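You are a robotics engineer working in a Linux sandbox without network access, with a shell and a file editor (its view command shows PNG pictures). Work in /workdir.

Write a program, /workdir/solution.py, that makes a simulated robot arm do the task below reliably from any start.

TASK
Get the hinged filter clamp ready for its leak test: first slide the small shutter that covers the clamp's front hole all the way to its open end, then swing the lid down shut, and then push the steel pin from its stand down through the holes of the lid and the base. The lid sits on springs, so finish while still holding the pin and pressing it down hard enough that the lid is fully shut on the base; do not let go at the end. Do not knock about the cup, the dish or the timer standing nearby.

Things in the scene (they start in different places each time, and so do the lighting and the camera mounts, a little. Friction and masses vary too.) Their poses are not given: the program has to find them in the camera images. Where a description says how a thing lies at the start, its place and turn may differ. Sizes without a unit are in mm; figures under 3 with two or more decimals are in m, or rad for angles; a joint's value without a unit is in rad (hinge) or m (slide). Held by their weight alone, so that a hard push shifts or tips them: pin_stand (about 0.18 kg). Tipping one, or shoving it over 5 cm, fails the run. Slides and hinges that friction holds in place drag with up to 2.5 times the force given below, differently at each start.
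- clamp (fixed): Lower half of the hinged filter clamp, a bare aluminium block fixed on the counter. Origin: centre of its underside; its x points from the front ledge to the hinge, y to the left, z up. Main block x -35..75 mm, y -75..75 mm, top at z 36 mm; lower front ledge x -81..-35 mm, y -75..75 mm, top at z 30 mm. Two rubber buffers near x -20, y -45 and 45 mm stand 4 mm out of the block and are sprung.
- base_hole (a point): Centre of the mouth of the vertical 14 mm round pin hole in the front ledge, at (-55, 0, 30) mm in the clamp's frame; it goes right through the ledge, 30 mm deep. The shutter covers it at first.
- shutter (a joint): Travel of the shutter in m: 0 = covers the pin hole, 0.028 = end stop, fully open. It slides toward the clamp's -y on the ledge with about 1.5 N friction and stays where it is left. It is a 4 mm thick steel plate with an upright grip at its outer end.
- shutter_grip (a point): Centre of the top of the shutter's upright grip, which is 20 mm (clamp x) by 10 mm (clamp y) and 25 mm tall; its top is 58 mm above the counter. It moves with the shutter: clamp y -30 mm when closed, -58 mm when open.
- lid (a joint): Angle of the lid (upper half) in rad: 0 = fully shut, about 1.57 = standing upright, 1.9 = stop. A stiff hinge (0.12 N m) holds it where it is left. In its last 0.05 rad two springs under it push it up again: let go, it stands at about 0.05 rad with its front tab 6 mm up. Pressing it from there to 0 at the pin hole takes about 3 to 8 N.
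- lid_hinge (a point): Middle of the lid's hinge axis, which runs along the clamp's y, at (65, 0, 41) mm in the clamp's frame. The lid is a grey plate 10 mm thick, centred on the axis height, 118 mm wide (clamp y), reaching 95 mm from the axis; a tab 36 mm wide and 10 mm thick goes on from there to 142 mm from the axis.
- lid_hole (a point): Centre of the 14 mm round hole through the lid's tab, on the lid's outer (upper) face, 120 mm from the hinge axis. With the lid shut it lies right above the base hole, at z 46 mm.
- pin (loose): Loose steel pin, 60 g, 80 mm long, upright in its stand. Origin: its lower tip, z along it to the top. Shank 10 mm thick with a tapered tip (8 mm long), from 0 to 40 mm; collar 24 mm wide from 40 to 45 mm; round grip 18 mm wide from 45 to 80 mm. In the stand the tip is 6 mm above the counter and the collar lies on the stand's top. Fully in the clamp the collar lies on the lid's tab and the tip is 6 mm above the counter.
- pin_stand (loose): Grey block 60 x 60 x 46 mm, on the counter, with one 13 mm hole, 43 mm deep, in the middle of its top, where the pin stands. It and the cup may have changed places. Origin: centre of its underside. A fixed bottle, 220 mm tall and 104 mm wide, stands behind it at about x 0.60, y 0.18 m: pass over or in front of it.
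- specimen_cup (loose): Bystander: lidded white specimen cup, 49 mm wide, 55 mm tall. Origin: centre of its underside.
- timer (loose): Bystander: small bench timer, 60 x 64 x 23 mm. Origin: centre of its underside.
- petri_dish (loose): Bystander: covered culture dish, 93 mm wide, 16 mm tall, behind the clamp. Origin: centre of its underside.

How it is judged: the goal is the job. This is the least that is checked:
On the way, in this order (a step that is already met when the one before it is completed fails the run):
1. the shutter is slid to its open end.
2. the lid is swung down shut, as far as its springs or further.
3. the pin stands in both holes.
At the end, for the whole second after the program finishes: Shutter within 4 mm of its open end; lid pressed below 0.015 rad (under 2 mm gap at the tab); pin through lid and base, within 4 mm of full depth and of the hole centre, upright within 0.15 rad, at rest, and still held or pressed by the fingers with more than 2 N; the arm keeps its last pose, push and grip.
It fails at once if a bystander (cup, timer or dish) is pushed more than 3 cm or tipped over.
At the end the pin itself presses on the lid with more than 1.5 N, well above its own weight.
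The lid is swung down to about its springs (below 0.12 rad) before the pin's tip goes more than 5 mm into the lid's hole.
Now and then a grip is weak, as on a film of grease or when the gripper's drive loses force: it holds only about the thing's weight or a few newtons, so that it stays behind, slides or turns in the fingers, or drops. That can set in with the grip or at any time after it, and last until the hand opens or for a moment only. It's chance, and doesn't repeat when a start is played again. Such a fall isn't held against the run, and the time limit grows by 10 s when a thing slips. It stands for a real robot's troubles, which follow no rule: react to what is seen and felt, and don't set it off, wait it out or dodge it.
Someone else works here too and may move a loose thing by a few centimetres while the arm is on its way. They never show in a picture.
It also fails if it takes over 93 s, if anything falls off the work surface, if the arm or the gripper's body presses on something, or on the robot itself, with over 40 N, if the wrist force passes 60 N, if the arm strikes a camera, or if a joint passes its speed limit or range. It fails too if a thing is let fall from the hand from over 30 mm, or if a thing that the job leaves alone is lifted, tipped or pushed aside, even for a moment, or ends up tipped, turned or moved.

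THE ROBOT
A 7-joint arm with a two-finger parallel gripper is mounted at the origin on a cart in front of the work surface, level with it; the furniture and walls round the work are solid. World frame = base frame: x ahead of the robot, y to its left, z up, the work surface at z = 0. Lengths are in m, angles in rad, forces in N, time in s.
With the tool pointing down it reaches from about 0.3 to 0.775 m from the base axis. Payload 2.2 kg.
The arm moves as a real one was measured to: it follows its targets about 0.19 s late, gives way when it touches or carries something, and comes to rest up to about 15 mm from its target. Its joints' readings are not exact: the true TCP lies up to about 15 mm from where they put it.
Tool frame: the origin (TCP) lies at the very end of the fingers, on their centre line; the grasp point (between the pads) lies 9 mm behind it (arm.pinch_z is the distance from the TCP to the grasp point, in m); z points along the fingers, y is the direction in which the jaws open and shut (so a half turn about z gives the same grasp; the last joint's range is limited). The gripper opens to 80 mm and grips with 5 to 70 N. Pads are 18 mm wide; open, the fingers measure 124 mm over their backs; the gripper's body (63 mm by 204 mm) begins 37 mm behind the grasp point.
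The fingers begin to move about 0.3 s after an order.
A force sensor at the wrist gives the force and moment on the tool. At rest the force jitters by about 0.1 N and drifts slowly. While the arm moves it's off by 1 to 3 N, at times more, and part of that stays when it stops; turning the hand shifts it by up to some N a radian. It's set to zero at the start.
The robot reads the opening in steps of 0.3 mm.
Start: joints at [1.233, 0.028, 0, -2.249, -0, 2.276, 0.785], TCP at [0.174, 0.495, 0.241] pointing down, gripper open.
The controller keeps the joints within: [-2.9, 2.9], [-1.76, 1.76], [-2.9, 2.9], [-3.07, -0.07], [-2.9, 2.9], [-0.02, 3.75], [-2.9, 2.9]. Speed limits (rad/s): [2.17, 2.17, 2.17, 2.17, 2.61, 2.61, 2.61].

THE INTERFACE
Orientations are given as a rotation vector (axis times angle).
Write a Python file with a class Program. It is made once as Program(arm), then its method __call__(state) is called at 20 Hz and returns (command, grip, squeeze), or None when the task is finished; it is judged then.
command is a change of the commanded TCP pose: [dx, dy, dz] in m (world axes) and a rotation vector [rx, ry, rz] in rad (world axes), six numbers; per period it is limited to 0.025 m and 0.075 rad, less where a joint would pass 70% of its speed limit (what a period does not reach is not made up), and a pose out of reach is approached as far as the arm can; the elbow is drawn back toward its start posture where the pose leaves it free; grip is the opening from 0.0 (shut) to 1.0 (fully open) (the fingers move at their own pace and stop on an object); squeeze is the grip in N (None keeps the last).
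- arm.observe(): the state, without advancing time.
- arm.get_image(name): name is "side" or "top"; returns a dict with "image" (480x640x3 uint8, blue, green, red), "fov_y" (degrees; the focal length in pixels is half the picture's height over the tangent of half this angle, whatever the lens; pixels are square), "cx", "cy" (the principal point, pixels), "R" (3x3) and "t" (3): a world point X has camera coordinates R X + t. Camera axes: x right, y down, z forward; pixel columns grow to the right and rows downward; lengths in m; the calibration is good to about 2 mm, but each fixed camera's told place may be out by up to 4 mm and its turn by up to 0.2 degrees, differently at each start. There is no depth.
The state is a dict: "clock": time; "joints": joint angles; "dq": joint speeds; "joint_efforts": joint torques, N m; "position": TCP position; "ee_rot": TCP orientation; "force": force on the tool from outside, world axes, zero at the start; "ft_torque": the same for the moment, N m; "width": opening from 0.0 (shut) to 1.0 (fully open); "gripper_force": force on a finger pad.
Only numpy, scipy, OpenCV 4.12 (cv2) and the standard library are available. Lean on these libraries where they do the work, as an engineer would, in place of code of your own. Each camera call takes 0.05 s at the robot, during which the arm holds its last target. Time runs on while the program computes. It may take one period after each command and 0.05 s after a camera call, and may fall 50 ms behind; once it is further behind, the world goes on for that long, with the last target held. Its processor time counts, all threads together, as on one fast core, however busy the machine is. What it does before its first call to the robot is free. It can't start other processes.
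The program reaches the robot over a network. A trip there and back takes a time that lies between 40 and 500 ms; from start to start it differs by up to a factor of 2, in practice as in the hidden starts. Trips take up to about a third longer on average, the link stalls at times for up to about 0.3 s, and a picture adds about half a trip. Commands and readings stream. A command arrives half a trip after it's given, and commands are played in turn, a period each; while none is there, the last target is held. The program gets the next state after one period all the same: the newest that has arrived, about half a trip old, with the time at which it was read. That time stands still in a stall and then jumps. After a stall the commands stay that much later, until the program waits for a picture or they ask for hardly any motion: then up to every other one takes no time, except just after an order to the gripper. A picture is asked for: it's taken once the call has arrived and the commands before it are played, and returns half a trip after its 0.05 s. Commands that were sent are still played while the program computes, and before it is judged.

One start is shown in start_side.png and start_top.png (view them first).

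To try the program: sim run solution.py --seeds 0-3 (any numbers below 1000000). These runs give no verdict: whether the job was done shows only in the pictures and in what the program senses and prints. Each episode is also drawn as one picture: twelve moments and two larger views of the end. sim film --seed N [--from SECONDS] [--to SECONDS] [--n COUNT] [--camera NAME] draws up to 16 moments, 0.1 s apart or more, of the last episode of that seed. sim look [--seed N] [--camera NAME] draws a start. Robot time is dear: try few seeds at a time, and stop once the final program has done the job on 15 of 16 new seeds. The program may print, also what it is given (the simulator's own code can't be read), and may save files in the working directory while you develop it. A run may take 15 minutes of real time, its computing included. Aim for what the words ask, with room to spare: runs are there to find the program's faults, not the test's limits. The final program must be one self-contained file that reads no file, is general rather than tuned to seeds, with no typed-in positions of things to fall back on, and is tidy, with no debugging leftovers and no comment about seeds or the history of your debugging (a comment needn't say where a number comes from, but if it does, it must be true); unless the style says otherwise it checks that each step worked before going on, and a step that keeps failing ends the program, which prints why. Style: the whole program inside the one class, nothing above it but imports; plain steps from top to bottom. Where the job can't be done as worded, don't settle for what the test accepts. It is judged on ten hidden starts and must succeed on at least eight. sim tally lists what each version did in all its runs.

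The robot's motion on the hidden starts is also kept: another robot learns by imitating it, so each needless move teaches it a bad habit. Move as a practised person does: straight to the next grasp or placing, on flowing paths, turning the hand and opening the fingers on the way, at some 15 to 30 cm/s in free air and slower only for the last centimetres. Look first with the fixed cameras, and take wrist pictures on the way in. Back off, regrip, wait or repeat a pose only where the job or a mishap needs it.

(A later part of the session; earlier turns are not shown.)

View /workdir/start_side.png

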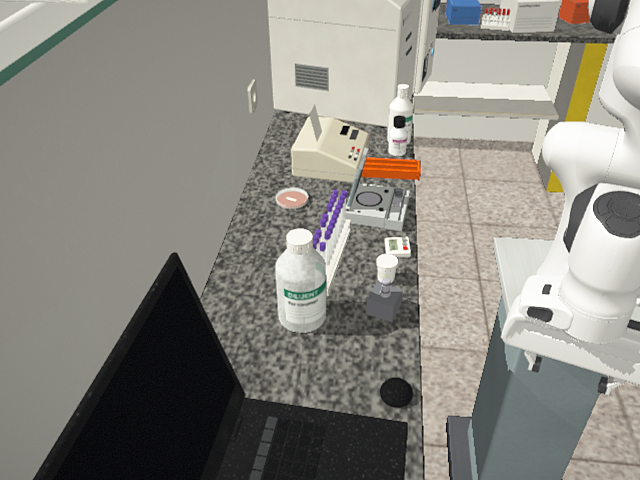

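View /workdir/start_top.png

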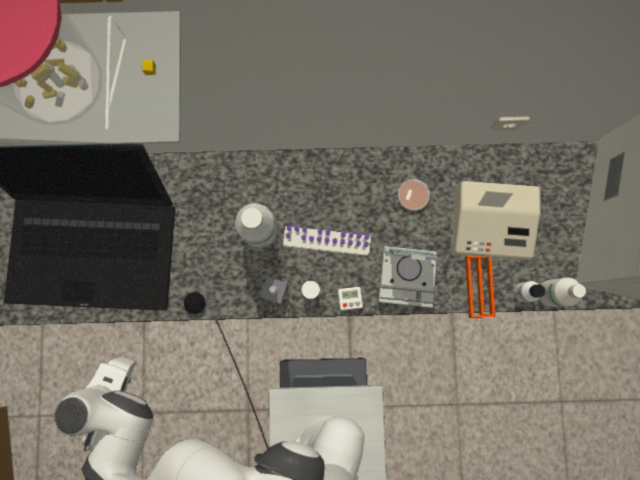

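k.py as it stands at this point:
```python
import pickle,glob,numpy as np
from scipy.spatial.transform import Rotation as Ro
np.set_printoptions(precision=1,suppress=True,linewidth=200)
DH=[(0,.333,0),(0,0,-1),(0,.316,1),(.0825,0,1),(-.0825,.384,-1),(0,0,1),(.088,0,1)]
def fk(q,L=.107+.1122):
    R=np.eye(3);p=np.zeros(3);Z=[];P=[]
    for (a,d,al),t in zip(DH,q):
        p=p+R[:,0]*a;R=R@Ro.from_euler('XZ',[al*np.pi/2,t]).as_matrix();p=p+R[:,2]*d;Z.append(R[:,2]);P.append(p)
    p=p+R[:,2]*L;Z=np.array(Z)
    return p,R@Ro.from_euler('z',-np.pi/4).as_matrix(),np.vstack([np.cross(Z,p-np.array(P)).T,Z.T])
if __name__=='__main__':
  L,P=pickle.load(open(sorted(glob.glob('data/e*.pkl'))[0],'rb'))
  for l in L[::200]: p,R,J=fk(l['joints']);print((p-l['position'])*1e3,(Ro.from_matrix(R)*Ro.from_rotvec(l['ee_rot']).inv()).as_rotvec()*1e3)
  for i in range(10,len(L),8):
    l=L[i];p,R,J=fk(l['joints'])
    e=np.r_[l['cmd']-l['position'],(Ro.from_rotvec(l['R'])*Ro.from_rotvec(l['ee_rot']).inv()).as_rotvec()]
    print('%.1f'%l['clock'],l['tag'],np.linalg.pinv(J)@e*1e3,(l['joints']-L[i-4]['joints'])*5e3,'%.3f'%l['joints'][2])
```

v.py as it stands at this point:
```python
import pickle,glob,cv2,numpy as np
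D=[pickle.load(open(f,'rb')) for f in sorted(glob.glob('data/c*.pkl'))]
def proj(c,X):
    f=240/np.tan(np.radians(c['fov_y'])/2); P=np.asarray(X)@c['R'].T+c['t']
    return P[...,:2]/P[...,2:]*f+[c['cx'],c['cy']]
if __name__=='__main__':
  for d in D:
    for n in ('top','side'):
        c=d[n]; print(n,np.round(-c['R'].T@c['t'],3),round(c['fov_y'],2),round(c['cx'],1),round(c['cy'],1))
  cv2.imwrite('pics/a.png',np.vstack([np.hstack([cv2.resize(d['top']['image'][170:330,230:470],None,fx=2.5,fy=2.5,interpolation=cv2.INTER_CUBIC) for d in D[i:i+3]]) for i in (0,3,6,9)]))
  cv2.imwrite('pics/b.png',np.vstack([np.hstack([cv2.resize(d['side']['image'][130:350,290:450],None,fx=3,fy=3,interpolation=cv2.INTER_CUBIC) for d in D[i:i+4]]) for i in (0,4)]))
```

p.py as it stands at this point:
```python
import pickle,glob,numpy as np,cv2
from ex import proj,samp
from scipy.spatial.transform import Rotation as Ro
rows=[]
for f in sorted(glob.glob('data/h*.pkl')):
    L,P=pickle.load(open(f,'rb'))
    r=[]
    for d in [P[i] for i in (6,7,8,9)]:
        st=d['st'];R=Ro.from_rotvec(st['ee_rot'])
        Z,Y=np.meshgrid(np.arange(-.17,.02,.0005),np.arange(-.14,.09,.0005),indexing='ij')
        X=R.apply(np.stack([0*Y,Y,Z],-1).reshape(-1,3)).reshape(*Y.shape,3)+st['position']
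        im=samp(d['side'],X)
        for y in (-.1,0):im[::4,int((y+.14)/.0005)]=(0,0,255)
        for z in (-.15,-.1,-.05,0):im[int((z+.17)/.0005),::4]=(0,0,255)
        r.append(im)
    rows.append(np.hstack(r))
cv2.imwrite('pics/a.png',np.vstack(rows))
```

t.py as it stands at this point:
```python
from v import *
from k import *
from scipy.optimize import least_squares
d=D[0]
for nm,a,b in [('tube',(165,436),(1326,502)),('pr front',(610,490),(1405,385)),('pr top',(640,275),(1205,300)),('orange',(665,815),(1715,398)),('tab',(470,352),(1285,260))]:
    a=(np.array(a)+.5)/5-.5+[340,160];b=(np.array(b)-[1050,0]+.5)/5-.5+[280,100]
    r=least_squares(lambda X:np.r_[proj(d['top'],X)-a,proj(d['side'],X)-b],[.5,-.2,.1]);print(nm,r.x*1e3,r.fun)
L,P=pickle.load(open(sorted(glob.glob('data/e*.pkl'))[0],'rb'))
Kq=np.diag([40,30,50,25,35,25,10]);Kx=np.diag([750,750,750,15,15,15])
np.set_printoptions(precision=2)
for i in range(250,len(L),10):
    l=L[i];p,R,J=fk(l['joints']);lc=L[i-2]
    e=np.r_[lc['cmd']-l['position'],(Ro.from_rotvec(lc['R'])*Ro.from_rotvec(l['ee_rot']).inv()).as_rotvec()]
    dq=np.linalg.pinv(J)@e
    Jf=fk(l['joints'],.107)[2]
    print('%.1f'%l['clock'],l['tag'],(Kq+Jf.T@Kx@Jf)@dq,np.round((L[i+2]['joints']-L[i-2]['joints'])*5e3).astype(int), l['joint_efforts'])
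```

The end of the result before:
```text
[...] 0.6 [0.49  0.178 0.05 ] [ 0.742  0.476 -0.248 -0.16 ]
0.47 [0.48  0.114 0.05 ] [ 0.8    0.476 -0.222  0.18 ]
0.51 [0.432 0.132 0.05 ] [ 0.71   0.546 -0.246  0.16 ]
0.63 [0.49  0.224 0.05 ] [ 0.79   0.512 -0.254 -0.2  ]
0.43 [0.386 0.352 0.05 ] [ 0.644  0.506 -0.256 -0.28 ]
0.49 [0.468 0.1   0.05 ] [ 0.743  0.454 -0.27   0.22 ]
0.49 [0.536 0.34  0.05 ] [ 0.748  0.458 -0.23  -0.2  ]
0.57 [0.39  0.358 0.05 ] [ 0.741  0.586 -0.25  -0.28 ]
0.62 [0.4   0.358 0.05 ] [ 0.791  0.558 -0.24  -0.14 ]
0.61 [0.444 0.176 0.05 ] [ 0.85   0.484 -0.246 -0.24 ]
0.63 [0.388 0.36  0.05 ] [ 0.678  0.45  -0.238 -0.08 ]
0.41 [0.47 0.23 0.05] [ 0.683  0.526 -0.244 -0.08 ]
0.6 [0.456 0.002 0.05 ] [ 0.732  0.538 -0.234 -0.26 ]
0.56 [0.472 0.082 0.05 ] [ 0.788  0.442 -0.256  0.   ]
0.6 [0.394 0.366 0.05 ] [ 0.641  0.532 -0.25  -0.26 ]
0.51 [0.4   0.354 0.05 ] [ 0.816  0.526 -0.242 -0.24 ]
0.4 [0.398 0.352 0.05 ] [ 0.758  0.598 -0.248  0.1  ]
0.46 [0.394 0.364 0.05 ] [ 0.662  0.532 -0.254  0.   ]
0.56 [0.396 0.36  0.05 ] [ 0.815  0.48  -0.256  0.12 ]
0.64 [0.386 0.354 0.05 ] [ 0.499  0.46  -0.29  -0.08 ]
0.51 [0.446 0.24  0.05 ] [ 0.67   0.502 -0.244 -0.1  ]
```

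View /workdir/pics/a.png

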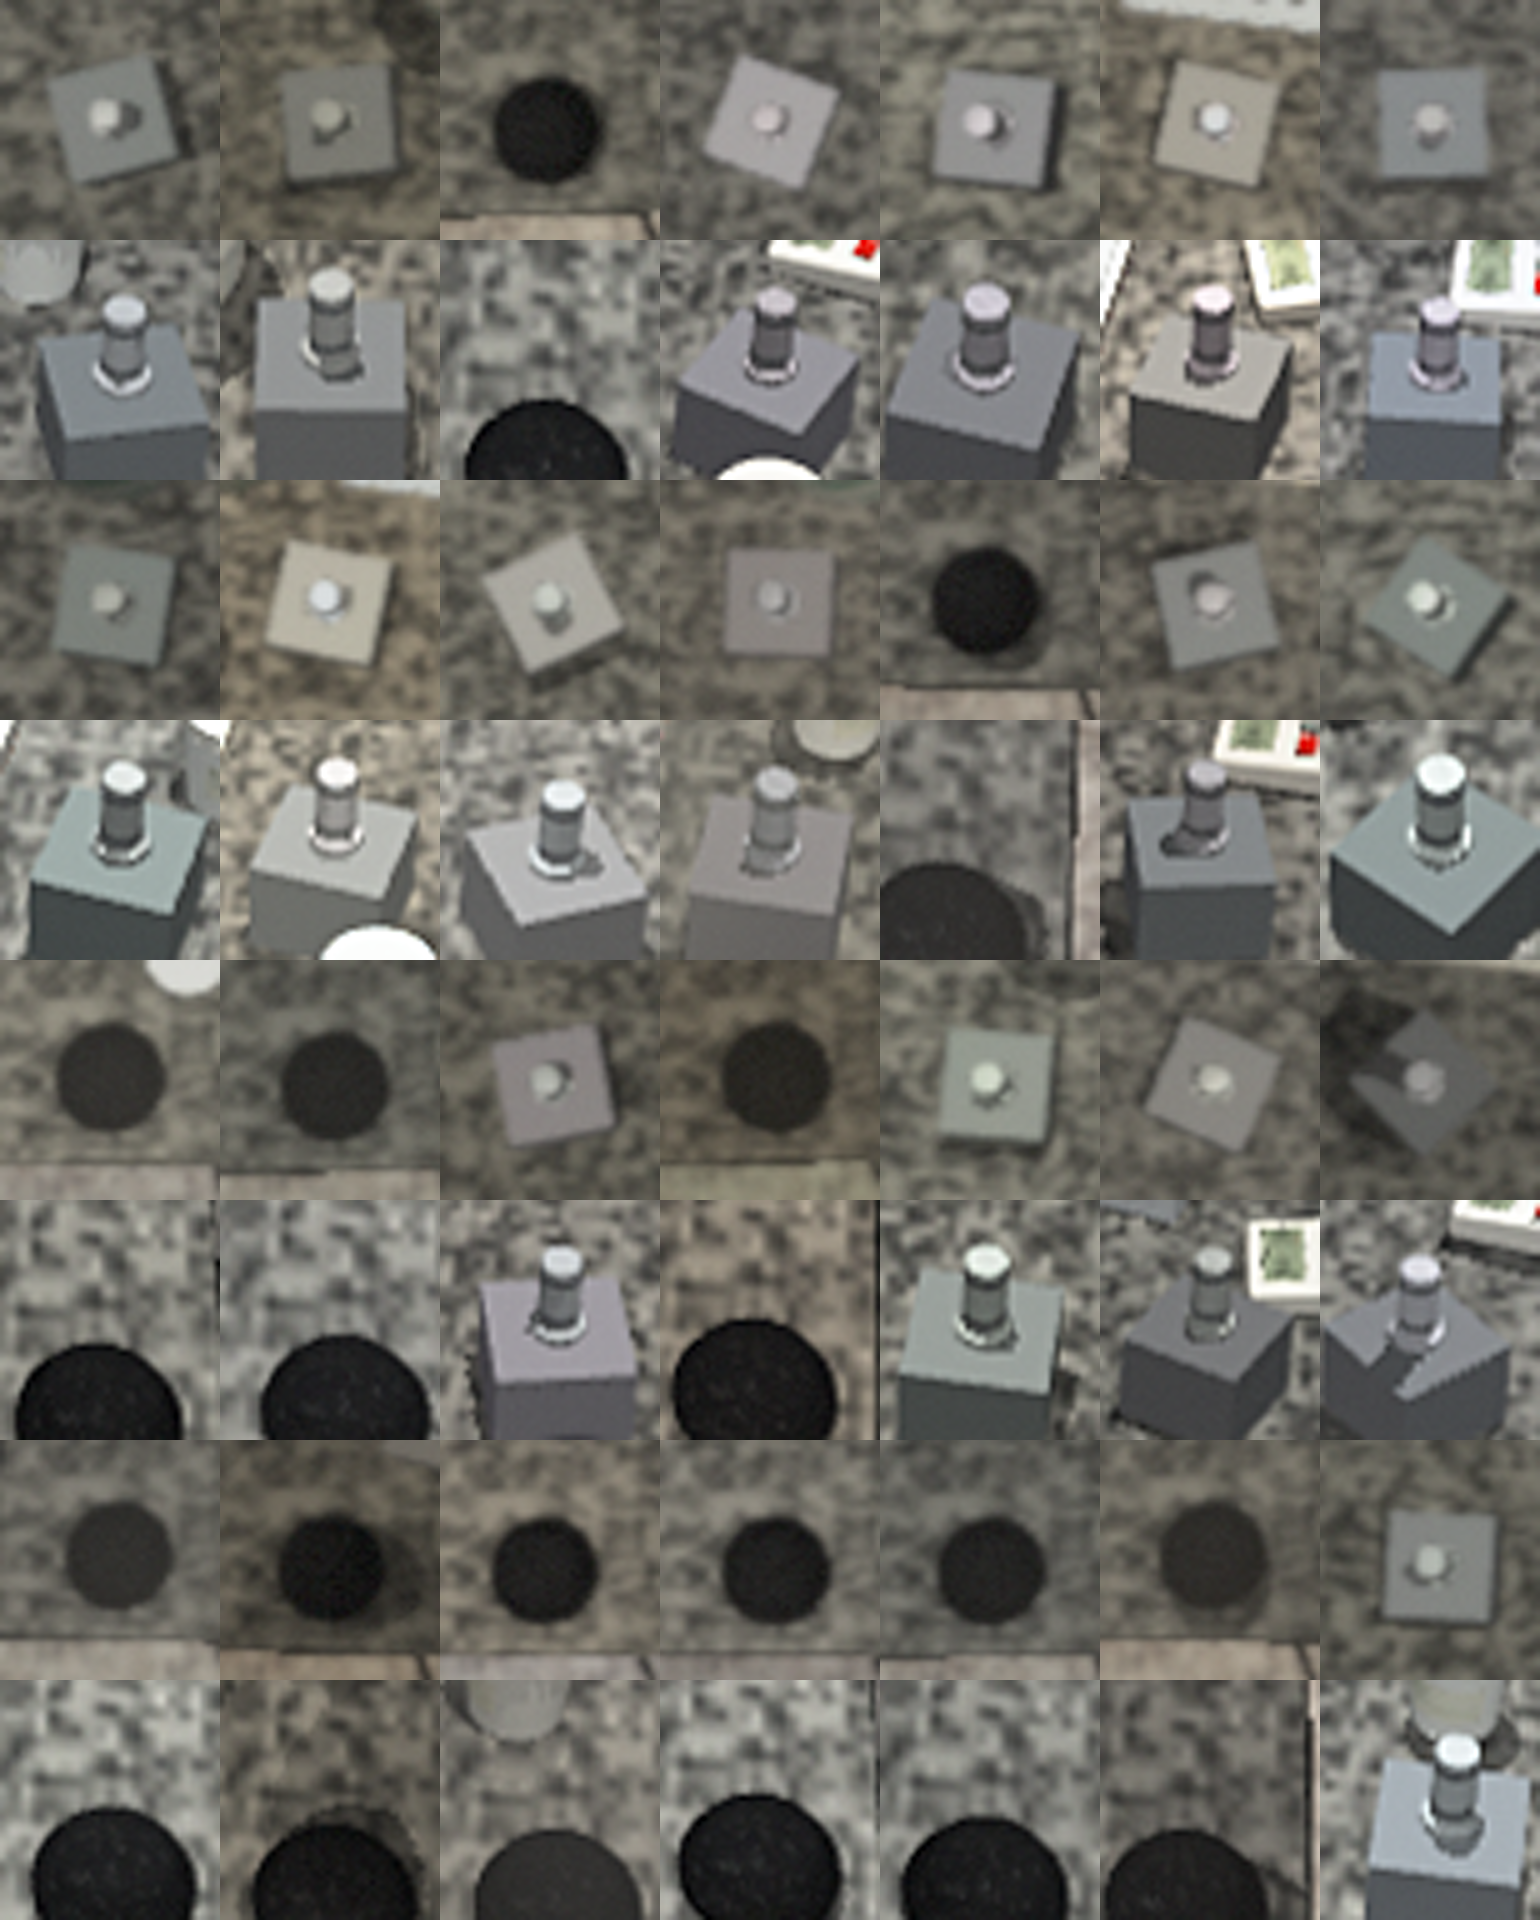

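```bash
cd /workdir; cat > vis.py <<'E'
import cv2
import numpy as np
from scipy.spatial.transform import Rotation


class Program:
    FINE = 4                    # sub-pixel steps per pixel in template matching

    # ------------------------------------------------------------------ geometry
    @staticmethod
    def place(pose, points):
        """Points given in the frame of a thing at (x, y, yaw), in the world."""
        return Rotation.from_euler("z", pose[2]).apply(points) + [pose[0], pose[1], 0]

    @staticmethod
    def box(xs, ys, zs):
        return np.array([[x, y, z] for x in xs for y in ys for z in zs], float)

    @staticmethod
    def cylinder(x, y, radius, zs):
        turn = np.linspace(0, 2 * np.pi, 24, endpoint=False)
        return np.vstack([np.c_[x + radius * np.cos(turn), y + radius * np.sin(turn), 0 * turn + z]
                          for z in zs])

    @staticmethod
    def project(cam, points):
        local = points @ cam["R"].T + cam["t"]
        return local[..., :2] / local[..., 2:] * cam["focal"] + [cam["cx"], cam["cy"]]

    def pixel_jacobian(self, cam, point):
        return (self.project(cam, point + 1e-4 * np.eye(3)) - self.project(cam, point)).T / 1e-4

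    @staticmethod
    def backproject(cam, pixel, z):
        ray = cam["R"].T @ np.r_[(pixel - [cam["cx"], cam["cy"]]) / cam["focal"], 1]
        eye = -cam["R"].T @ cam["t"]
        return eye + ray * (z - eye[2]) / ray[2]

    # ------------------------------------------------------------------ models: lists of (convex part, shade), far to near
    def clamp_model(self, pose):
        wide = (-.075, .075)
        parts = [(self.box((-.081, .055), wide, (0, .030)), .5),
                 (self.box((-.081, -.035), wide, (.030,)), 1),
                 (self.box((-.035, .055), wide, (.036,)), 1),
                 (self.cylinder(.020, 0, .036, (.036,)), .2),
                 (self.cylinder(.020, 0, .0325, (.036,)), .9)]
        parts += [(self.box((x - .001, x + .001), wide, (.031,)), .4) for x in (-.069, -.041)]
        parts += [(self.cylinder(-.020, y, .0055, (.036, .040)), 0) for y in (-.045, .045)]
        parts += [(self.box((-.065, -.045), (-.035, -.025), (.034, .058)), .4)]
        return [(self.place(pose, points), shade) for points, shade in parts]

    def on_lid(self, angle, points):
        """Points given as (distance from the hinge, y, height over the mid-plane), in the clamp's frame."""
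        swing = Rotation.from_euler("y", angle)
        return swing.apply(np.multiply(points, [-1, 1, 1])) + [.065, 0, .041]

    def lid_model(self, angle):
        thick = (-.005, .005)
        parts = [(self.box((0, .095), (-.059, .059), thick), .1),
                 (self.box((.095,), (-.059, .059), thick), .5),
                 (self.box((.095, .142), (-.018, .018), thick), .6),
                 (self.box((.142,), (-.018, .018), thick), 1)]
        return [(self.place(self.clamp, self.on_lid(angle, points)), shade) for points, shade in parts]

    def stand_model(self, pose):
        half = (-.03, .03)
        parts = [(self.box(half, half, (0, .046)), 0),
                 (self.box(half, half, (.046,)), .5),
                 (self.cylinder(0, 0, .012, (.046, .051)), 0),
                 (self.cylinder(0, 0, .012, (.051,)), 1),
                 (self.cylinder(0, 0, .009, (.051, .086)), 0),
                 (self.cylinder(0, 0, .009, (.086,)), 1)]
        return [(self.place(pose, points), shade) for points, shade in parts]

    def cable_model(self, position, rotation):
        """The dark plug and cable at the end of the gripper's body."""
        ball = np.vstack([np.eye(3), -np.eye(3), self.box(*[(-.577, .577)] * 3)])
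        runs = [(.0055, [(-.060, -.128), (-.083, -.128)]),
                (.0020, [(-.083, -.128), (-.097, -.127), (-.103, -.117), (-.103, -.100), (-.099, -.092)])]
        return [(position + rotation.apply(np.vstack([radius * ball + [0, *a], radius * ball + [0, *b]])), 0)
                for radius, line in runs for a, b in zip(line, line[1:])]

    # ------------------------------------------------------------------ vision
    def picture(self, name):
        cam = dict(self.arm.get_image(name))
        cam["focal"] = cam["image"].shape[0] / 2 / np.tan(np.radians(cam["fov_y"]) / 2)
        cam["t"] = cam["t"] - cam["R"] @ self.camera_shift[name]
        cam["grey"] = cv2.cvtColor(cam["image"], cv2.COLOR_BGR2GRAY).astype(np.float32)
        return cam

    @staticmethod
    def edges(image, soft):
        """Edge strength from 0 to 1, levelling off above the slope `soft`."""
        slope = np.hypot(cv2.Sobel(image, cv2.CV_32F, 1, 0), cv2.Sobel(image, cv2.CV_32F, 0, 1)) / 8
        return slope / (slope + soft)

    def render(self, cam, parts, ground, rim):
        """Fine-grained view of a model, the mask of its outline plus `rim` pixels, and its corner pixel."""
        outlines = [self.project(cam, points) for points, _ in parts]
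        corner = np.floor(np.vstack(outlines).min(0)).astype(int) - rim - 1
        size = (np.ceil(np.vstack(outlines).max(0)).astype(int) + rim + 2 - corner) * self.FINE
        view = np.full(size[::-1], ground, np.float32)
        mask = np.zeros(size[::-1], np.uint8)
        for outline, (_, shade) in zip(outlines, parts):
            hull = cv2.convexHull(np.int32(((outline - corner + .5) * self.FINE - .5) * 16 + .5))
            cv2.fillConvexPoly(view, hull, shade, shift=4)
            cv2.fillConvexPoly(mask, hull, 1, shift=4)
        mask = cv2.dilate(mask, cv2.getStructuringElement(cv2.MORPH_ELLIPSE, (2 * rim * self.FINE + 1,) * 2))
        return cv2.GaussianBlur(view, (0, 0), .6 * self.FINE), mask.astype(np.float32), corner

    def match(self, image, template, reach, fine=True):
        """Best correlation of a rendered template within `reach` pixels (across, down), and the shift to it."""
        view, mask, corner = template
        reach = np.broadcast_to(reach, 2)
        size = np.array(view.shape[::-1]) // self.FINE
        span = size + 2 * reach
        window = cv2.getRectSubPix(image, span.tolist(), (corner - reach + (span - 1) / 2).tolist())
        if fine:
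            window = cv2.resize(window, None, fx=self.FINE, fy=self.FINE, interpolation=cv2.INTER_CUBIC)
        else:
            view, mask = (cv2.resize(a, size.tolist(), interpolation=cv2.INTER_AREA) for a in (view, mask))
        weights = mask * (view - np.average(view, weights=mask))
        product, total, squares = (cv2.matchTemplate(a, b, cv2.TM_CCORR) for a, b in
                                   ((window, weights), (window, mask), (window * window, mask)))
        spread = np.maximum(squares - total ** 2 / mask.sum(), 1e-3 * mask.sum())
        scores = product / np.sqrt(spread * (weights * view).sum())
        _, score, _, best = cv2.minMaxLoc(scores)
        return score, np.array(best) / (self.FINE if fine else 1) - reach

    def search(self, cam, image, template_at, pose, z, yaws, reach, fine=True):
        """Best pose (x, y, yaw) of a thing near `pose`, whose features lie at about height z, and its score."""
        score, shift, yaw = max((self.match(image, template_at([pose[0], pose[1], yaw]), reach, fine) + (yaw,)
                                 for yaw in yaws), key=lambda found: found[0])
        pixel = self.project(cam, np.array([pose[0], pose[1], z])) + shift
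        return np.r_[self.backproject(cam, pixel, z)[:2], yaw], score

    def find_clamp(self, top, side):
        def template(cam):
            return lambda pose: self.render(cam, self.clamp_model(pose), .35, 2)

        pose, _ = self.search(top, top["grey"], template(top), [.55, -.1], .036, np.arange(-.7, .71, .1), (130, 70), False)
        pose, _ = self.search(top, top["grey"], template(top), pose, .036, pose[2] + np.arange(-.08, .09, .02), 5, False)
        pose, score = self.search(top, top["grey"], template(top), pose, .036, pose[2] + np.arange(-.02, .025, .01), 2)
        seen, score2 = self.search(side, side["grey"], template(side), pose, .036, [pose[2]], 8)
        return pose, seen, score, score2

    def find_lid(self, top, side):
        angles = np.arange(1.2, 1.91, .03)
        return max(angles, key=lambda a: sum(self.match(cam["grey"], self.render(cam, self.lid_model(a), .35, 2), 0)[0] for cam in (top, side)))

    def find_pin(self, side, near, reach):
        image = self.edges(np.log(side["grey"] + 10), .04)

        def template(pose):
            view, mask, corner = self.render(side, self.stand_model(pose), -.5, 3)
            return np.maximum(self.edges(view, .04 / self.FINE), .7 * (view < -.25)).astype(np.float32), mask, corner

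        yaws = np.arange(0, 1.55, .13)
        pose, _ = self.search(side, image, template, near, .046, yaws, reach, False)
        pose, _ = self.search(side, image, template, pose, .046, yaws, 4, False)
        return self.search(side, image, template, pose, .046, pose[2] + np.array([-.06, 0, .06]), 2)

    def find_cable(self, side, position, rotation):
        grey = side["grey"] + 10
        image = grey / cv2.morphologyEx(grey, cv2.MORPH_CLOSE, np.ones((1, 9), np.uint8))
        parts = self.cable_model(position, rotation)
        view, mask, corner = self.render(side, parts, 1, 3)
        mask[:8 * self.FINE] = 0
        return self.match(image, (view, mask, corner), 11)
E
cat > tv.py <<'E'
import pickle,glob,time,cv2,numpy as np
from vis import *
np.set_printoptions(precision=3,suppress=True,linewidth=200)
cv2.setNumThreads(1)
class A:
    def get_image(s,n):return s.d[n]
def mk(d):
    p=Program.__new__(Program);p.arm=A();p.arm.d=d;p.camera_shift={'top':np.zeros(3),'side':np.zeros(3)};return p
def over(p,cam,parts,ctr,w=35,h=35,k=4):
    u,v=p.project(cam,np.array(ctr)).round().astype(int)
    im=cv2.resize(cv2.getRectSubPix(cam['image'],(2*w+1,2*h+1),(int(u),int(v))),None,fx=k,fy=k,interpolation=cv2.INTER_CUBIC)
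    for pts,_ in parts:
        cv2.polylines(im,[cv2.convexHull(np.int32(((p.project(cam,pts)-[u-w,v-h]+.5)*k-.5)*16))],True,(0,0,255),1,cv2.LINE_AA,4)
    return im
def sheet(L,n,f='pics/a.png'):
    L=L+[0*L[0]]*(-len(L)%n);cv2.imwrite(f,np.vstack([np.hstack(L[i:i+n]) for i in range(0,len(L),n)]))
if __name__=='__main__':
  L=[];M=[]
  for f in sorted(glob.glob('data/c*.pkl')):
    d=pickle.load(open(f,'rb'));p=mk(d);top,side=p.picture('top'),p.picture('side')
    t0=time.time();a,b,s1,s2=p.find_clamp(top,side);t1=time.time()
    p.clamp=(a+b)/2
    p.camera_shift={'top':np.r_[(p.clamp-a)[:2],0],'side':np.r_[(p.clamp-b)[:2],0]};top,side=p.picture('top'),p.picture('side')
    l=p.find_lid(top,side);t2=time.time()
    pin,s3=p.find_pin(side,[.47,.17],(70,100));t3=time.time()
    print(a,(b-a)[:2]*1e3,'%.2f %.2f lid %.2f'%(s1,s2,l),pin,'%.2f'%s3,np.array([t1-t0,t2-t1,t3-t2]))
    m=p.clamp_model(p.clamp)+p.lid_model(l)
    L+=[over(p,top,m,[*p.clamp[:2],.05],38,42,3),over(p,side,m,[*p.clamp[:2],.08],38,42,3)]
    M.append(over(p,side,p.stand_model(pin),[*pin[:2],.046],25,28,5))
  sheet(L,8);sheet(M,7,'pics/b.png')
  for f in sorted(glob.glob('data/h*.pkl'))+sorted(glob.glob('data/e*.pkl')):
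    _,P=pickle.load(open(f,'rb'))
    print([ '%.2f %s'%mk(d).find_cable(mk(d).picture('side'),d['st']['position'],Rotation.from_rotvec(d['st']['ee_rot'])) for d in P[1:6]])
E
python3 tv.py
```

View /workdir/pics/a.png

View /workdir/pics/b.png

```text
[ 0.524 -0.258 -0.29 ] [-4.43 12.13] 0.89 0.59 lid 1.50 [0.446 0.188 0.26 ] 0.84 [0.127 0.165 0.066]
[ 0.489 -0.218  0.28 ] [ 1.152 -8.346] 0.91 0.74 lid 1.59 [0.501 0.272 0.06 ] 0.84 [0.107 0.155 0.065]
[ 0.479 -0.245 -0.24 ] [ 2.696 13.648] 0.86 0.68 lid 1.68 [0.544 0.289 1.04 ] 0.81 [0.112 0.171 0.072]
[ 0.487 -0.252  0.05 ] [-1.102 -2.714] 0.87 0.85 lid 1.56 [0.454 0.107 1.23 ] 0.57 [0.105 0.148 0.068]
[ 0.562 -0.259 -0.25 ] [7.158 3.934] 0.91 0.60 lid 1.53 [0.523 0.348 1.43 ] 0.85 [0.114 0.165 0.069]
[ 0.515 -0.232 -0.13 ] [1.337 0.094] 0.88 0.62 lid 1.65 [0.48  0.055 1.36 ] 0.83 [0.107 0.156 0.064]
[ 0.476 -0.259 -0.07 ] [-2.449  5.834] 0.87 0.81 lid 1.56 [0.437 0.039 0.06 ] 0.85 [0.114 0.16  0.065]
[ 0.474 -0.248 -0.17 ] [-1.976 -0.351] 0.88 0.85 lid 1.53 [0.488 0.178 1.43 ] 0.86 [0.111 0.157 0.067]
[ 0.475 -0.222  0.17 ] [ -0.858 -11.046] 0.88 0.74 lid 1.41 [0.48  0.113 1.36 ] 0.64 [0.103 0.146 0.062]
[ 0.548 -0.246  0.17 ] [-2.282 14.211] 0.87 0.58 lid 1.68 [0.431 0.133 0.46 ] 0.85 [0.106 0.141 0.064]
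[ 0.512 -0.255 -0.21 ] [-0.578  6.336] 0.92 0.68 lid 1.47 [ 0.49   0.223 -0.06 ] 0.85 [0.103 0.157 0.066]
[ 0.509 -0.257 -0.28 ] [13.677 -0.183] 0.81 0.39 lid 1.56 [0.428 0.049 0.72 ] 0.66 [0.112 0.172 0.068]
[ 0.455 -0.27   0.22 ] [ 5.591 -1.602] 0.89 0.76 lid 1.35 [0.47  0.097 0.2  ] 0.79 [0.116 0.162 0.067]
[ 0.471 -0.233 -0.2  ] [ 1.469 -2.195] 0.89 0.84 lid 1.68 [0.532 0.339 1.04 ] 0.86 [0.118 0.175 0.081]
[ 0.59  -0.251 -0.28 ] [-2.82   1.011] 0.89 0.55 lid 1.62 [ 0.415 -0.06   1.43 ] 0.81 [0.122 0.173 0.068]
[ 0.561 -0.241 -0.14 ] [-6.557 -1.903] 0.89 0.55 lid 1.71 [0.507 0.332 1.17 ] 0.83 [0.111 0.157 0.078]
[ 0.484 -0.246 -0.25 ] [-0.676 -0.079] 0.88 0.83 lid 1.41 [0.442 0.173 0.2  ] 0.71 [0.109 0.167 0.065]
[ 0.451 -0.239 -0.08 ] [ 1.781 -9.404] 0.87 0.83 lid 1.65 [0.399 0.184 0.45 ] 0.85 [0.109 0.154 0.064]
[ 0.525 -0.244 -0.09 ] [3.364 0.383] 0.86 0.61 lid 1.50 [ 0.472  0.231 -0.06 ] 0.84 [0.099 0.149 0.063]
[ 0.539 -0.234 -0.26 ] [ 3.62  -1.996] 0.88 0.54 lid 1.53 [0.456 0.    1.17 ] 0.85 [0.107 0.162 0.068]
[ 0.441 -0.257  0.01 ] [ 6.092 -0.505] 0.84 0.86 lid 1.56 [0.475 0.088 0.78 ] 0.78 [0.106 0.147 0.069]
[ 0.532 -0.25  -0.25 ] [-8.82  -0.787] 0.83 0.62 lid 1.53 [0.454 0.125 1.17 ] 0.77 [0.114 0.176 0.071]
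[ 0.525 -0.242 -0.24 ] [0.197 5.001] 0.82 0.39 lid 1.35 [0.483 0.294 1.36 ] 0.69 [0.121 0.178 0.077]
[ 0.596 -0.249  0.09 ] [-0.981  2.351] 0.90 0.55 lid 1.50 [ 0.469  0.087 -0.06 ] 0.81 [0.117 0.166 0.077]
[ 0.545 -0.254  0.01 ] [  6.672 -15.743] 0.88 0.61 lid 1.62 [0.414 0.183 1.36 ] 0.83 [0.119 0.165 0.074]
[ 0.481 -0.256  0.13 ] [4.467 3.218] 0.88 0.81 lid 1.38 [0.451 0.055 0.85 ] 0.82 [0.113 0.163 0.076]
[ 0.459 -0.291 -0.08 ] [0.408 6.301] 0.65 0.56 lid 1.59 [0.422 0.143 0.39 ] 0.66 [0.117 0.165 0.069]
[ 0.522 -0.245 -0.1  ] [-8.934  9.543] 0.90 0.65 lid 1.59 [ 0.442  0.24  -0.06 ] 0.82 [0.112 0.162 0.075]
['0.91 [ 1.75 -0.5 ]', '0.96 [ 0.25 -1.  ]', '0.91 [ 0.5 -1. ]', '0.96 [ 0.25 -1.25]', '0.95 [ 0.25 -1.5 ]']
['0.91 [1.5  0.25]', '0.94 [0. 1.]', '0.81 [0. 1.]', '0.95 [-0.25  0.25]', '0.91 [-0.5   0.25]']
['0.95 [0.75 1.5 ]', '0.80 [-1.    2.25]', '0.75 [-0.75  1.75]', '0.96 [-1.   1.5]', '0.91 [-1.25  1.5 ]']
['0.92 [-1.25  4.  ]', '0.91 [-2.5  3.5]', '0.87 [-2.5   3.25]', '0.95 [-2.5  3. ]', '0.88 [-2.75  3.25]']
['0.93 [1.75 5.5 ]', '0.91 [0.5  3.75]', '0.89 [0.5  3.75]', '0.86 [0.5 3.5]', '0.78 [-0.25  3.5 ]']
['0.89 [1.75 0.25]', '0.87 [0.5 0.5]', '0.87 [0.5 0.5]', '0.88 [0.5 0. ]', '0.89 [0.25 0.5 ]']
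```

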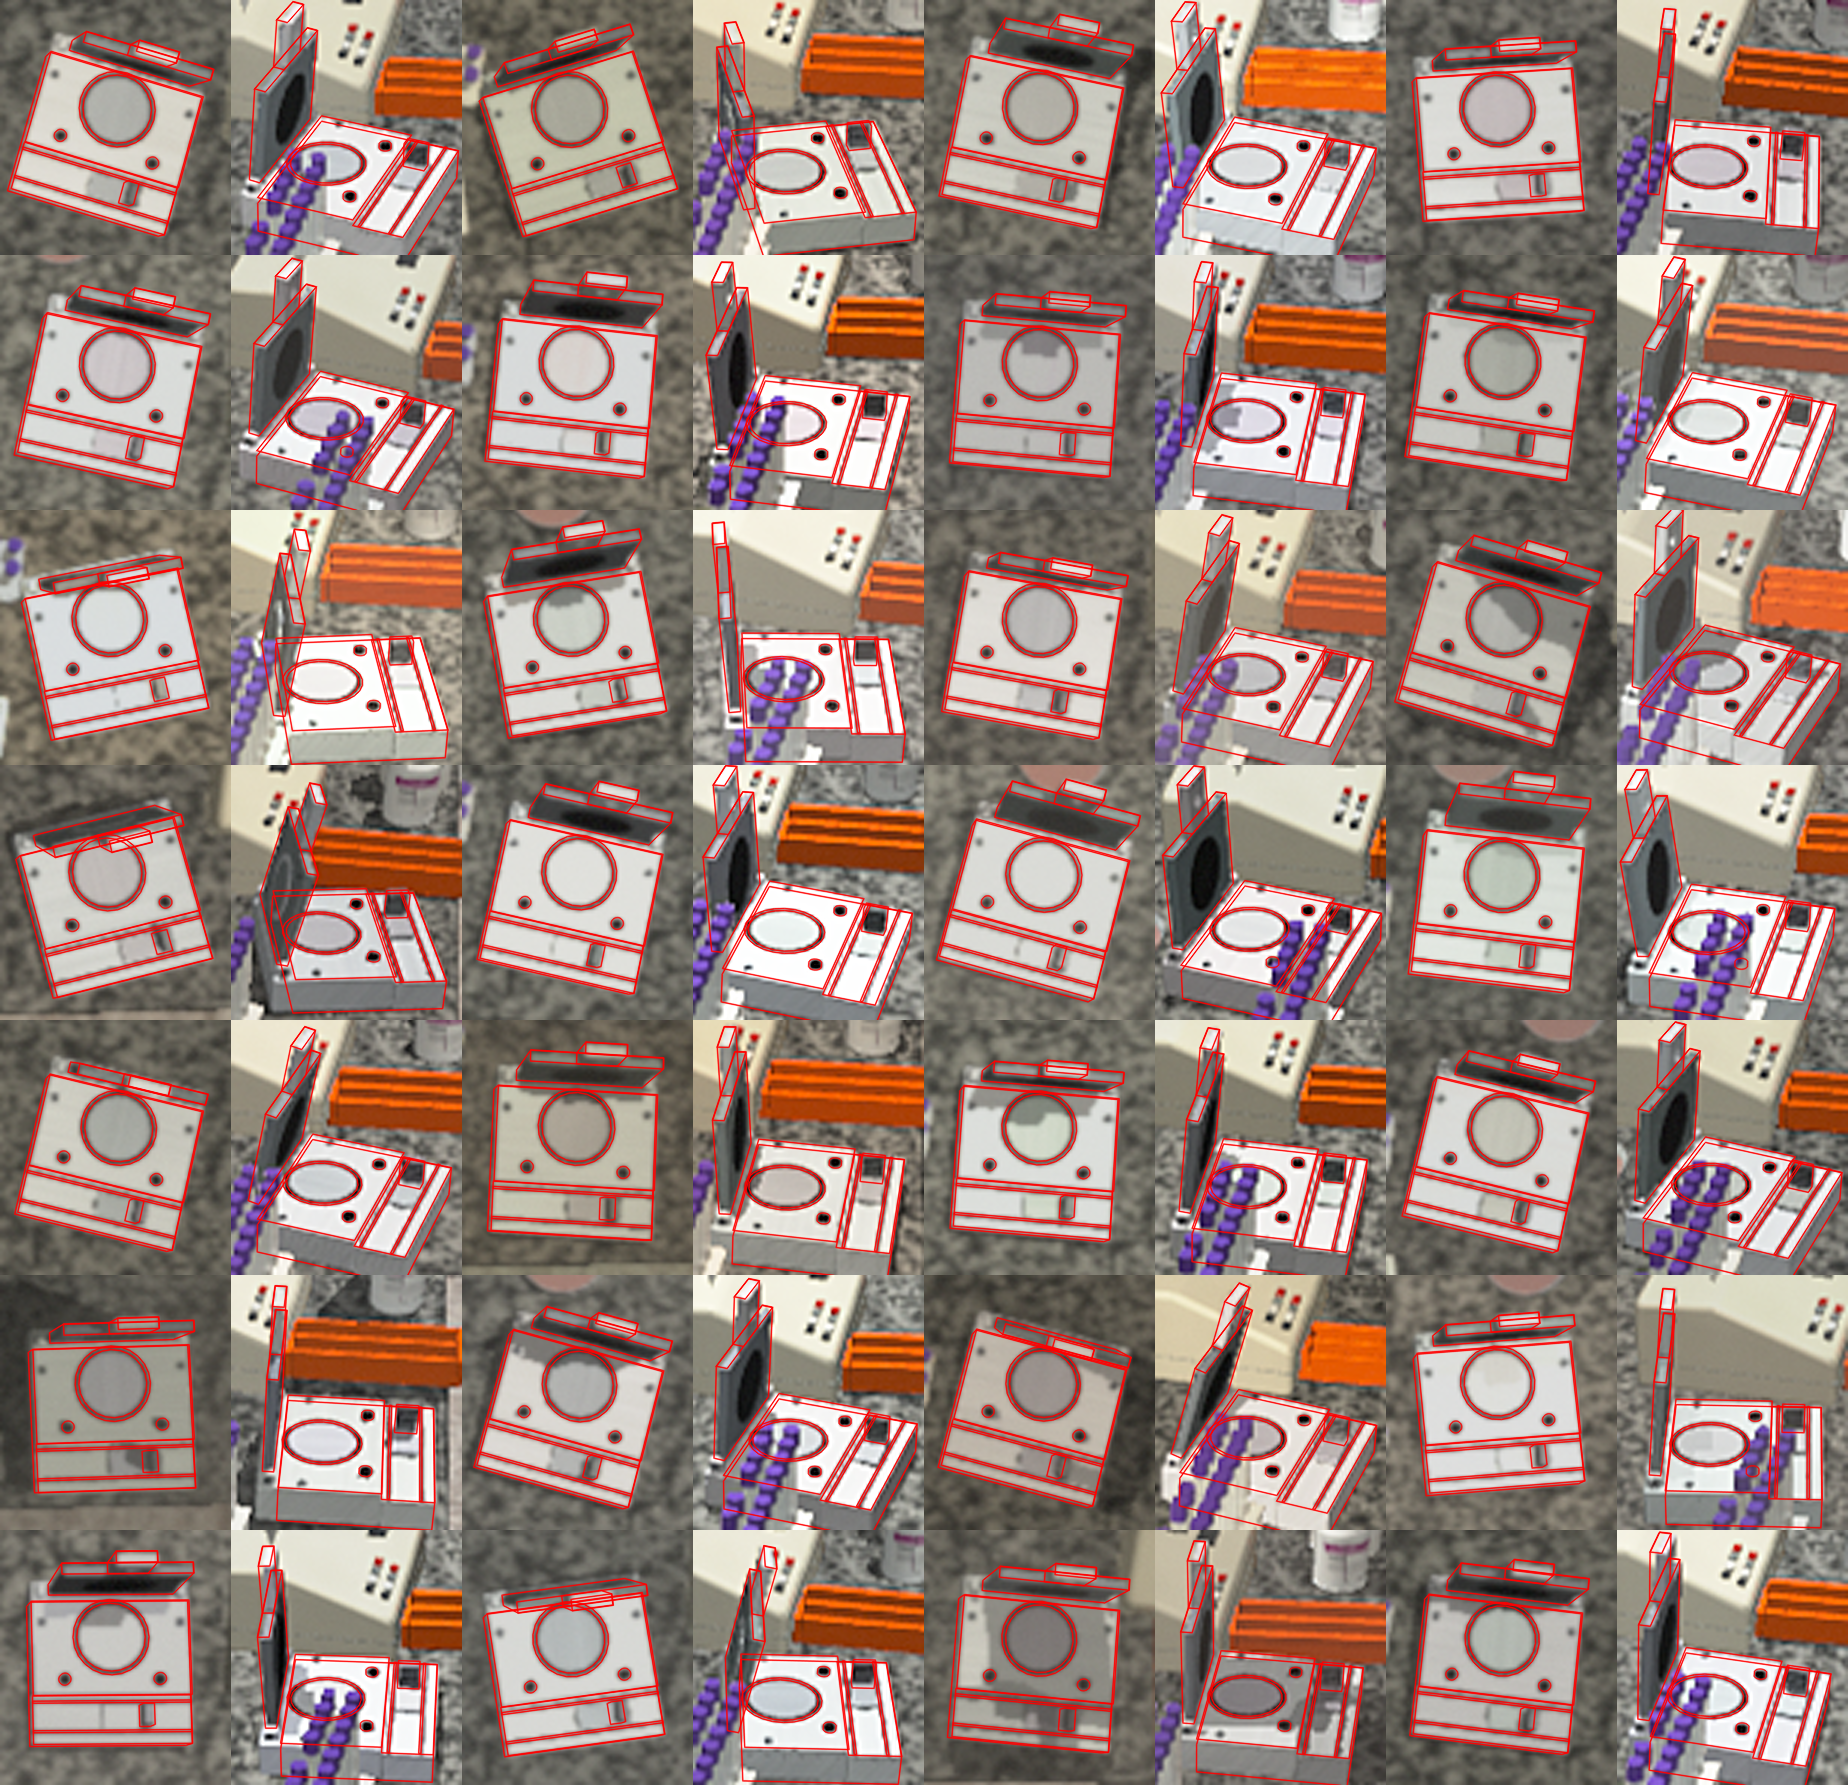

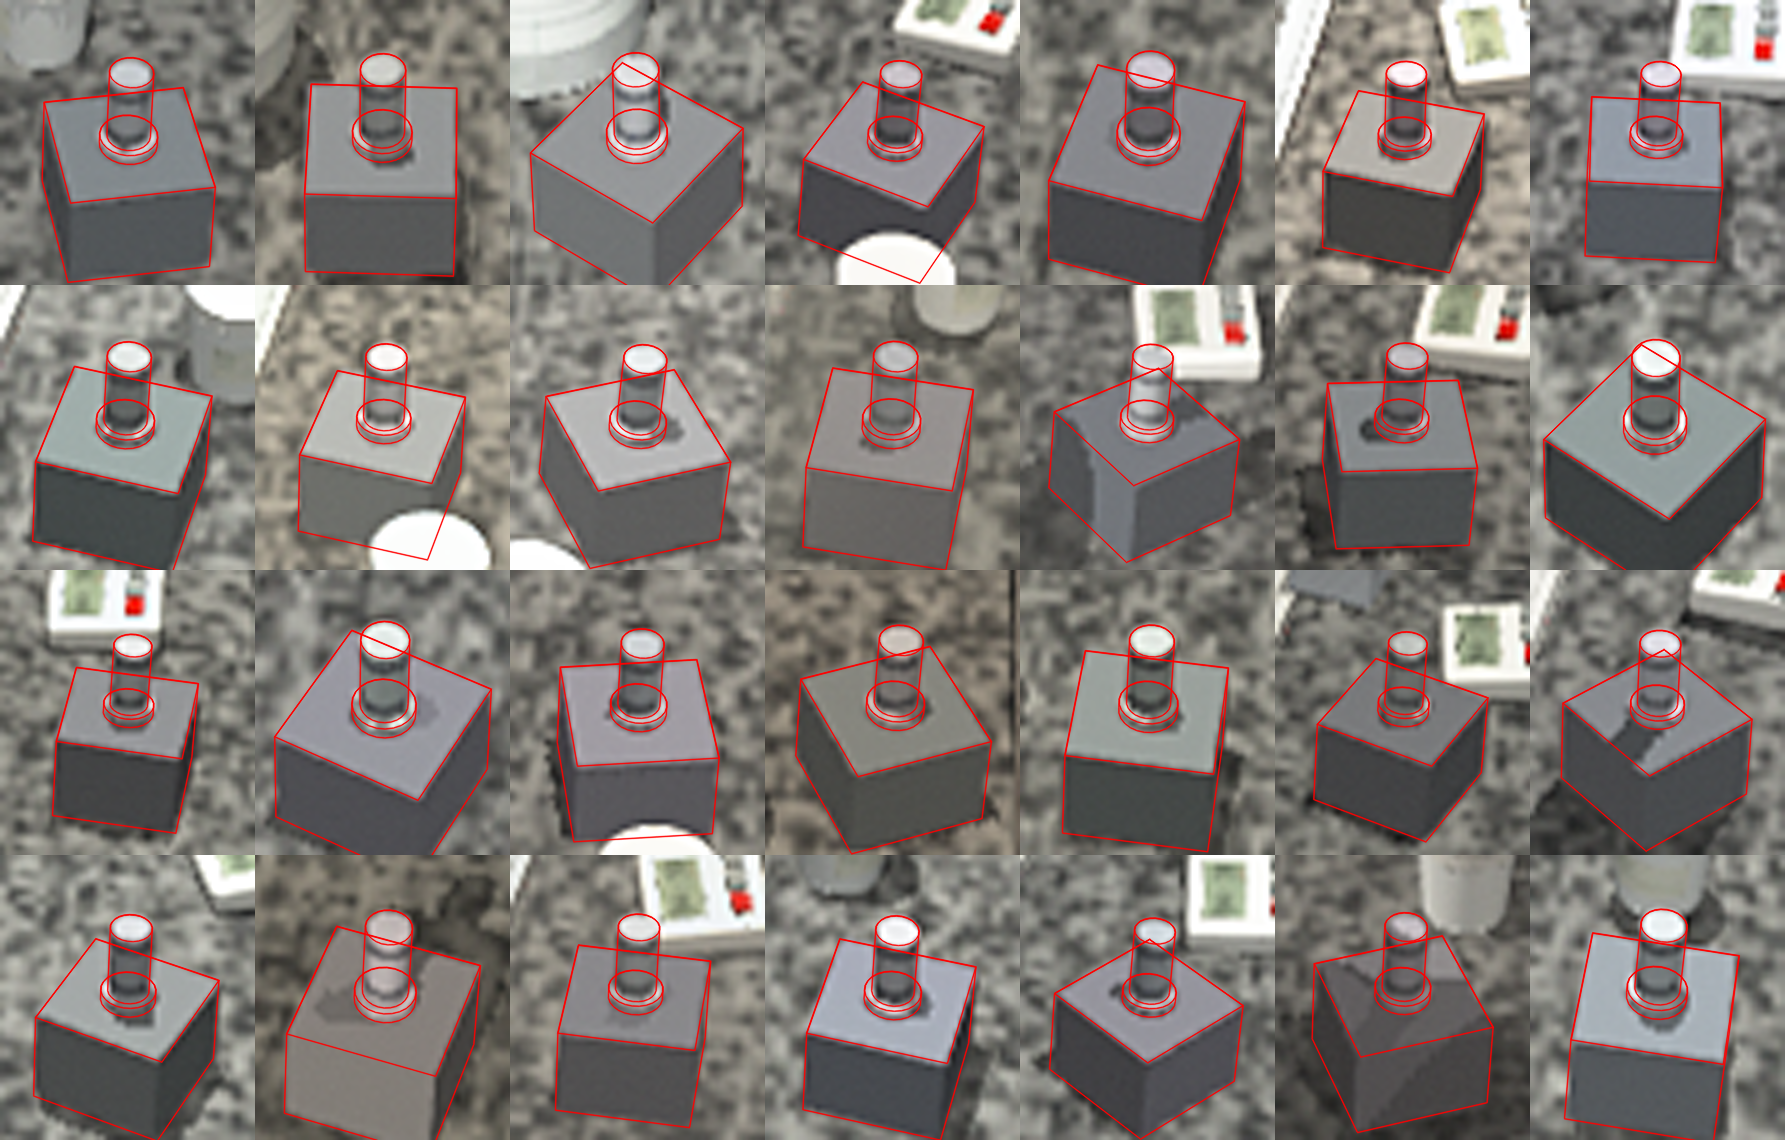

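```bash
cd /workdir; cat > fit.py <<'E'
from k import *
from scipy.optimize import least_squares
import sys
Q0=np.array([1.233,.028,0,-2.249,0,2.276,.785])
def load(f):
    L,_=pickle.load(open(f,'rb'))
    # command i is played at about the next state's clock
    t=np.array([l['clock'] for l in L]);q=np.array([l['joints'] for l in L])
    tc=np.minimum.accumulate((t-.05*np.arange(len(t)))[::-1])[::-1]
    tc=np.maximum.accumulate(t-.05*np.arange(len(t)))+.05*np.arange(len(t))
    qc=Q0.copy();QC=[];Js=[]
    for l in L:
        p,R,J=fk(qc);Ji=np.linalg.pinv(J)
        qc=qc+(np.eye(7)-Ji@J)@(Q0-qc)*.02
        for _ in range(2):
            p,R,J=fk(qc);qc=qc+np.linalg.pinv(J)@np.r_[l['cmd']-p,(Ro.from_rotvec(l['R'])*Ro.from_matrix(R).inv()).as_rotvec()]
        QC.append(qc);Js.append(fk(l['joints'])[2])
    ok=np.array([abs(l['force'][2])<1.8 for l in L])
    return t,q,tc,np.array(QC),np.array(Js),ok
logs=[load(f) for f in sorted(glob.glob('data/[eh]*.pkl'))]
t,q,tc,QC,Js,ok=logs[0]
print(np.c_[q[::40,2],QC[::40,2]].T*1e3)
def rows(x):
    out=[]
    for t,q,tc,QC,Js,ok in logs:
        v=(q[2:]-q[:-2])/np.maximum(t[2:]-t[:-2],.02)[:,None];sl=slice(1,-1)
        qc=np.array([np.interp(t[sl]-x[0],tc,QC[:,j]) for j in range(7)]).T
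        J=Js[sl].copy();J[:,2-2:3]+=np.cross(J[:,3:].transpose(0,2,1),[0,0,x[3]]).transpose(0,2,1)
        K=np.diag([40,30,50,25,35,25,10.])+np.einsum('nki,k,nkj->nij',J,[x[1]*1e3]*3+[x[2]]*3,J)
        tau=np.einsum('nij,nj->ni',K,qc-q[sl]-x[4]*v)
        m=(abs(v)>.008)&(abs(v).max(1)<.15)[:,None]&ok[sl,None]&((t[2:]-t[:-2])<.11)[:,None]
        out.append((tau,v,m))
    tau,v,m=[np.vstack(a) for a in zip(*out)]
    res=[];co=[]
    for j in range(7):
        A=np.c_[np.sign(v[m[:,j],j]),np.ones(m[:,j].sum()),v[m[:,j],j]];c=np.linalg.lstsq(A,tau[m[:,j],j],rcond=None)[0]
        r=A@c-tau[m[:,j],j];res.append(r/abs(c[0]));co.append(np.r_[c,r.std(),len(r)])
    return np.concatenate(res),np.array(co)
np.set_printoptions(precision=3)
r=least_squares(lambda x:rows(x)[0],[.1,.5,15,.1,.1],loss='soft_l1',f_scale=.2,x_scale=[.05,.3,10,.1,.05]);print(r.x);print(rows(r.x)[1])
E
python3 fit.py
```

```text
[[  -1.3 -295.3 -196.3 -300.7 -161.6  -84.9  -46.4  -29.   -23.3  -18.2  -10.8  -10.8   -3.8   -0.    -4.4   -4.4   -4.4   -4.4    1.8]
 [  -0.7 -404.5 -437.3 -588.2 -554.3 -542.9 -473.8 -392.1 -510.6 -531.3 -531.2 -545.6 -550.1 -553.1 -552.7 -584.1 -567.1 -625.8 -584.3]]
[ 0.244  4.455 64.896  0.163  0.137]
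[[   5.905   20.262   39.064    6.749  753.   ]
 [  11.415   51.393 -265.751   29.908  331.   ]
 [ -19.925  -12.603  181.012   14.64   762.   ]
 [   7.584  -31.749 -176.056   22.004  388.   ]
 [  -5.154    5.924   13.278    1.684  296.   ]
 [   5.288  -12.407  -63.207    5.021  224.   ]
 [  -5.265    5.745   26.536    7.716  478.   ]]
```

```bash
cd /workdir; cat > fit.py <<'E'
from k import *
from scipy.optimize import least_squares
def load(f):
    L,_=pickle.load(open(f,'rb'))
    t=np.array([l['clock'] for l in L]);q=np.array([l['joints'] for l in L])
    tc=np.maximum.accumulate(t-.05*np.arange(len(t)))+.05*np.arange(len(t))
    return dict(t=t,q=q,tc=tc,c=np.array([l['cmd'] for l in L]),p=np.array([l['position'] for l in L]),Rc=Ro.from_rotvec([l['R'] for l in L]),R=Ro.from_rotvec([l['ee_rot'] for l in L]),J=np.array([fk(a)[2] for a in q]),ok=np.array([abs(l['force'][2])<1.8 for l in L]))
logs=[load(f) for f in sorted(glob.glob('data/[eh]*.pkl'))]
from scipy.spatial.transform import Slerp
def rows(x):
    out=[]
    for g in logs:
        t,q=g['t'],g['q']
        v=(q[2:]-q[:-2])/np.maximum(t[2:]-t[:-2],.02)[:,None];sl=slice(1,-1)
        tt=np.clip(t[sl]-x[0],g['tc'][0],g['tc'][-1])
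        e=np.c_[np.array([np.interp(tt,g['tc'],g['c'][:,j]) for j in range(3)]).T-g['p'][sl],(Slerp(g['tc'],g['Rc'])(tt)*g['R'][sl].inv()).as_rotvec()]
        J=g['J'][sl].copy();dq=np.einsum('nij,nj->ni',np.linalg.pinv(J),e)
        J[:,:3]+=np.cross(J[:,3:].transpose(0,2,1),[0,0,x[3]]).transpose(0,2,1)
        K=np.diag([40,30,50,25,35,25,10.])+np.einsum('nki,k,nkj->nij',J,[x[1]*1e3]*3+[x[2]]*3,J)
        tau=np.einsum('nij,nj->ni',K,dq-x[4]*v)
        m=(abs(v)>.008)&(abs(v).max(1)<.15)[:,None]&g['ok'][sl,None]&((t[2:]-t[:-2])<.11)[:,None]
        m[:,[0,2,4,6]]&=(abs(q[sl,2])<.02)[:,None]
        out.append((tau,v,m))
    tau,v,m=[np.vstack(a) for a in zip(*out)]
    res=[];co=[]
    for j in range(7):
        A=np.c_[np.sign(v[m[:,j],j]),np.ones(m[:,j].sum())];c=np.linalg.lstsq(A,tau[m[:,j],j],rcond=None)[0]
        r=A@c-tau[m[:,j],j];res.append(r/abs(c[0]));co.append(np.r_[c,r.std(),len(r)])
    return np.concatenate(res),np.array(co)
np.set_printoptions(precision=3)
for x0 in ([.1,.4,15,.1,.15],[.1,.1,5,0,.15]):
  r=least_squares(lambda x:rows(x)[0],x0,loss='soft_l1',f_scale=.2,x_scale=[.05,.3,10,.1,.05]);print(r.x,r.cost);print(rows(r.x)[1])
E
python3 fit.py
```

```text
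[ 0.275  0.382 16.731  0.14   0.016] 30.54575637123551
[[  0.878   0.181   0.457  90.   ]
 [  1.162  -0.271   0.297 331.   ]
 [  0.429  -0.266   0.538  88.   ]
 [  0.815  -0.196   0.235 388.   ]
 [  0.309  -0.309   0.      1.   ]
 [  0.763  -0.139   0.104 224.   ]
 [  0.474  -0.058   0.121  77.   ]]
[ 0.256  0.008 -1.704 -0.711  0.087] 42.731736209844236
[[  0.209   0.199   0.116  90.   ]
 [  0.438  -0.092   0.129 331.   ]
 [ -0.149  -0.162   0.188  88.   ]
 [  0.414  -0.101   0.142 388.   ]
 [  0.083  -0.083   0.      1.   ]
 [  0.662  -0.14    0.067 224.   ]
 [  0.154   0.038   0.067  77.   ]]
```

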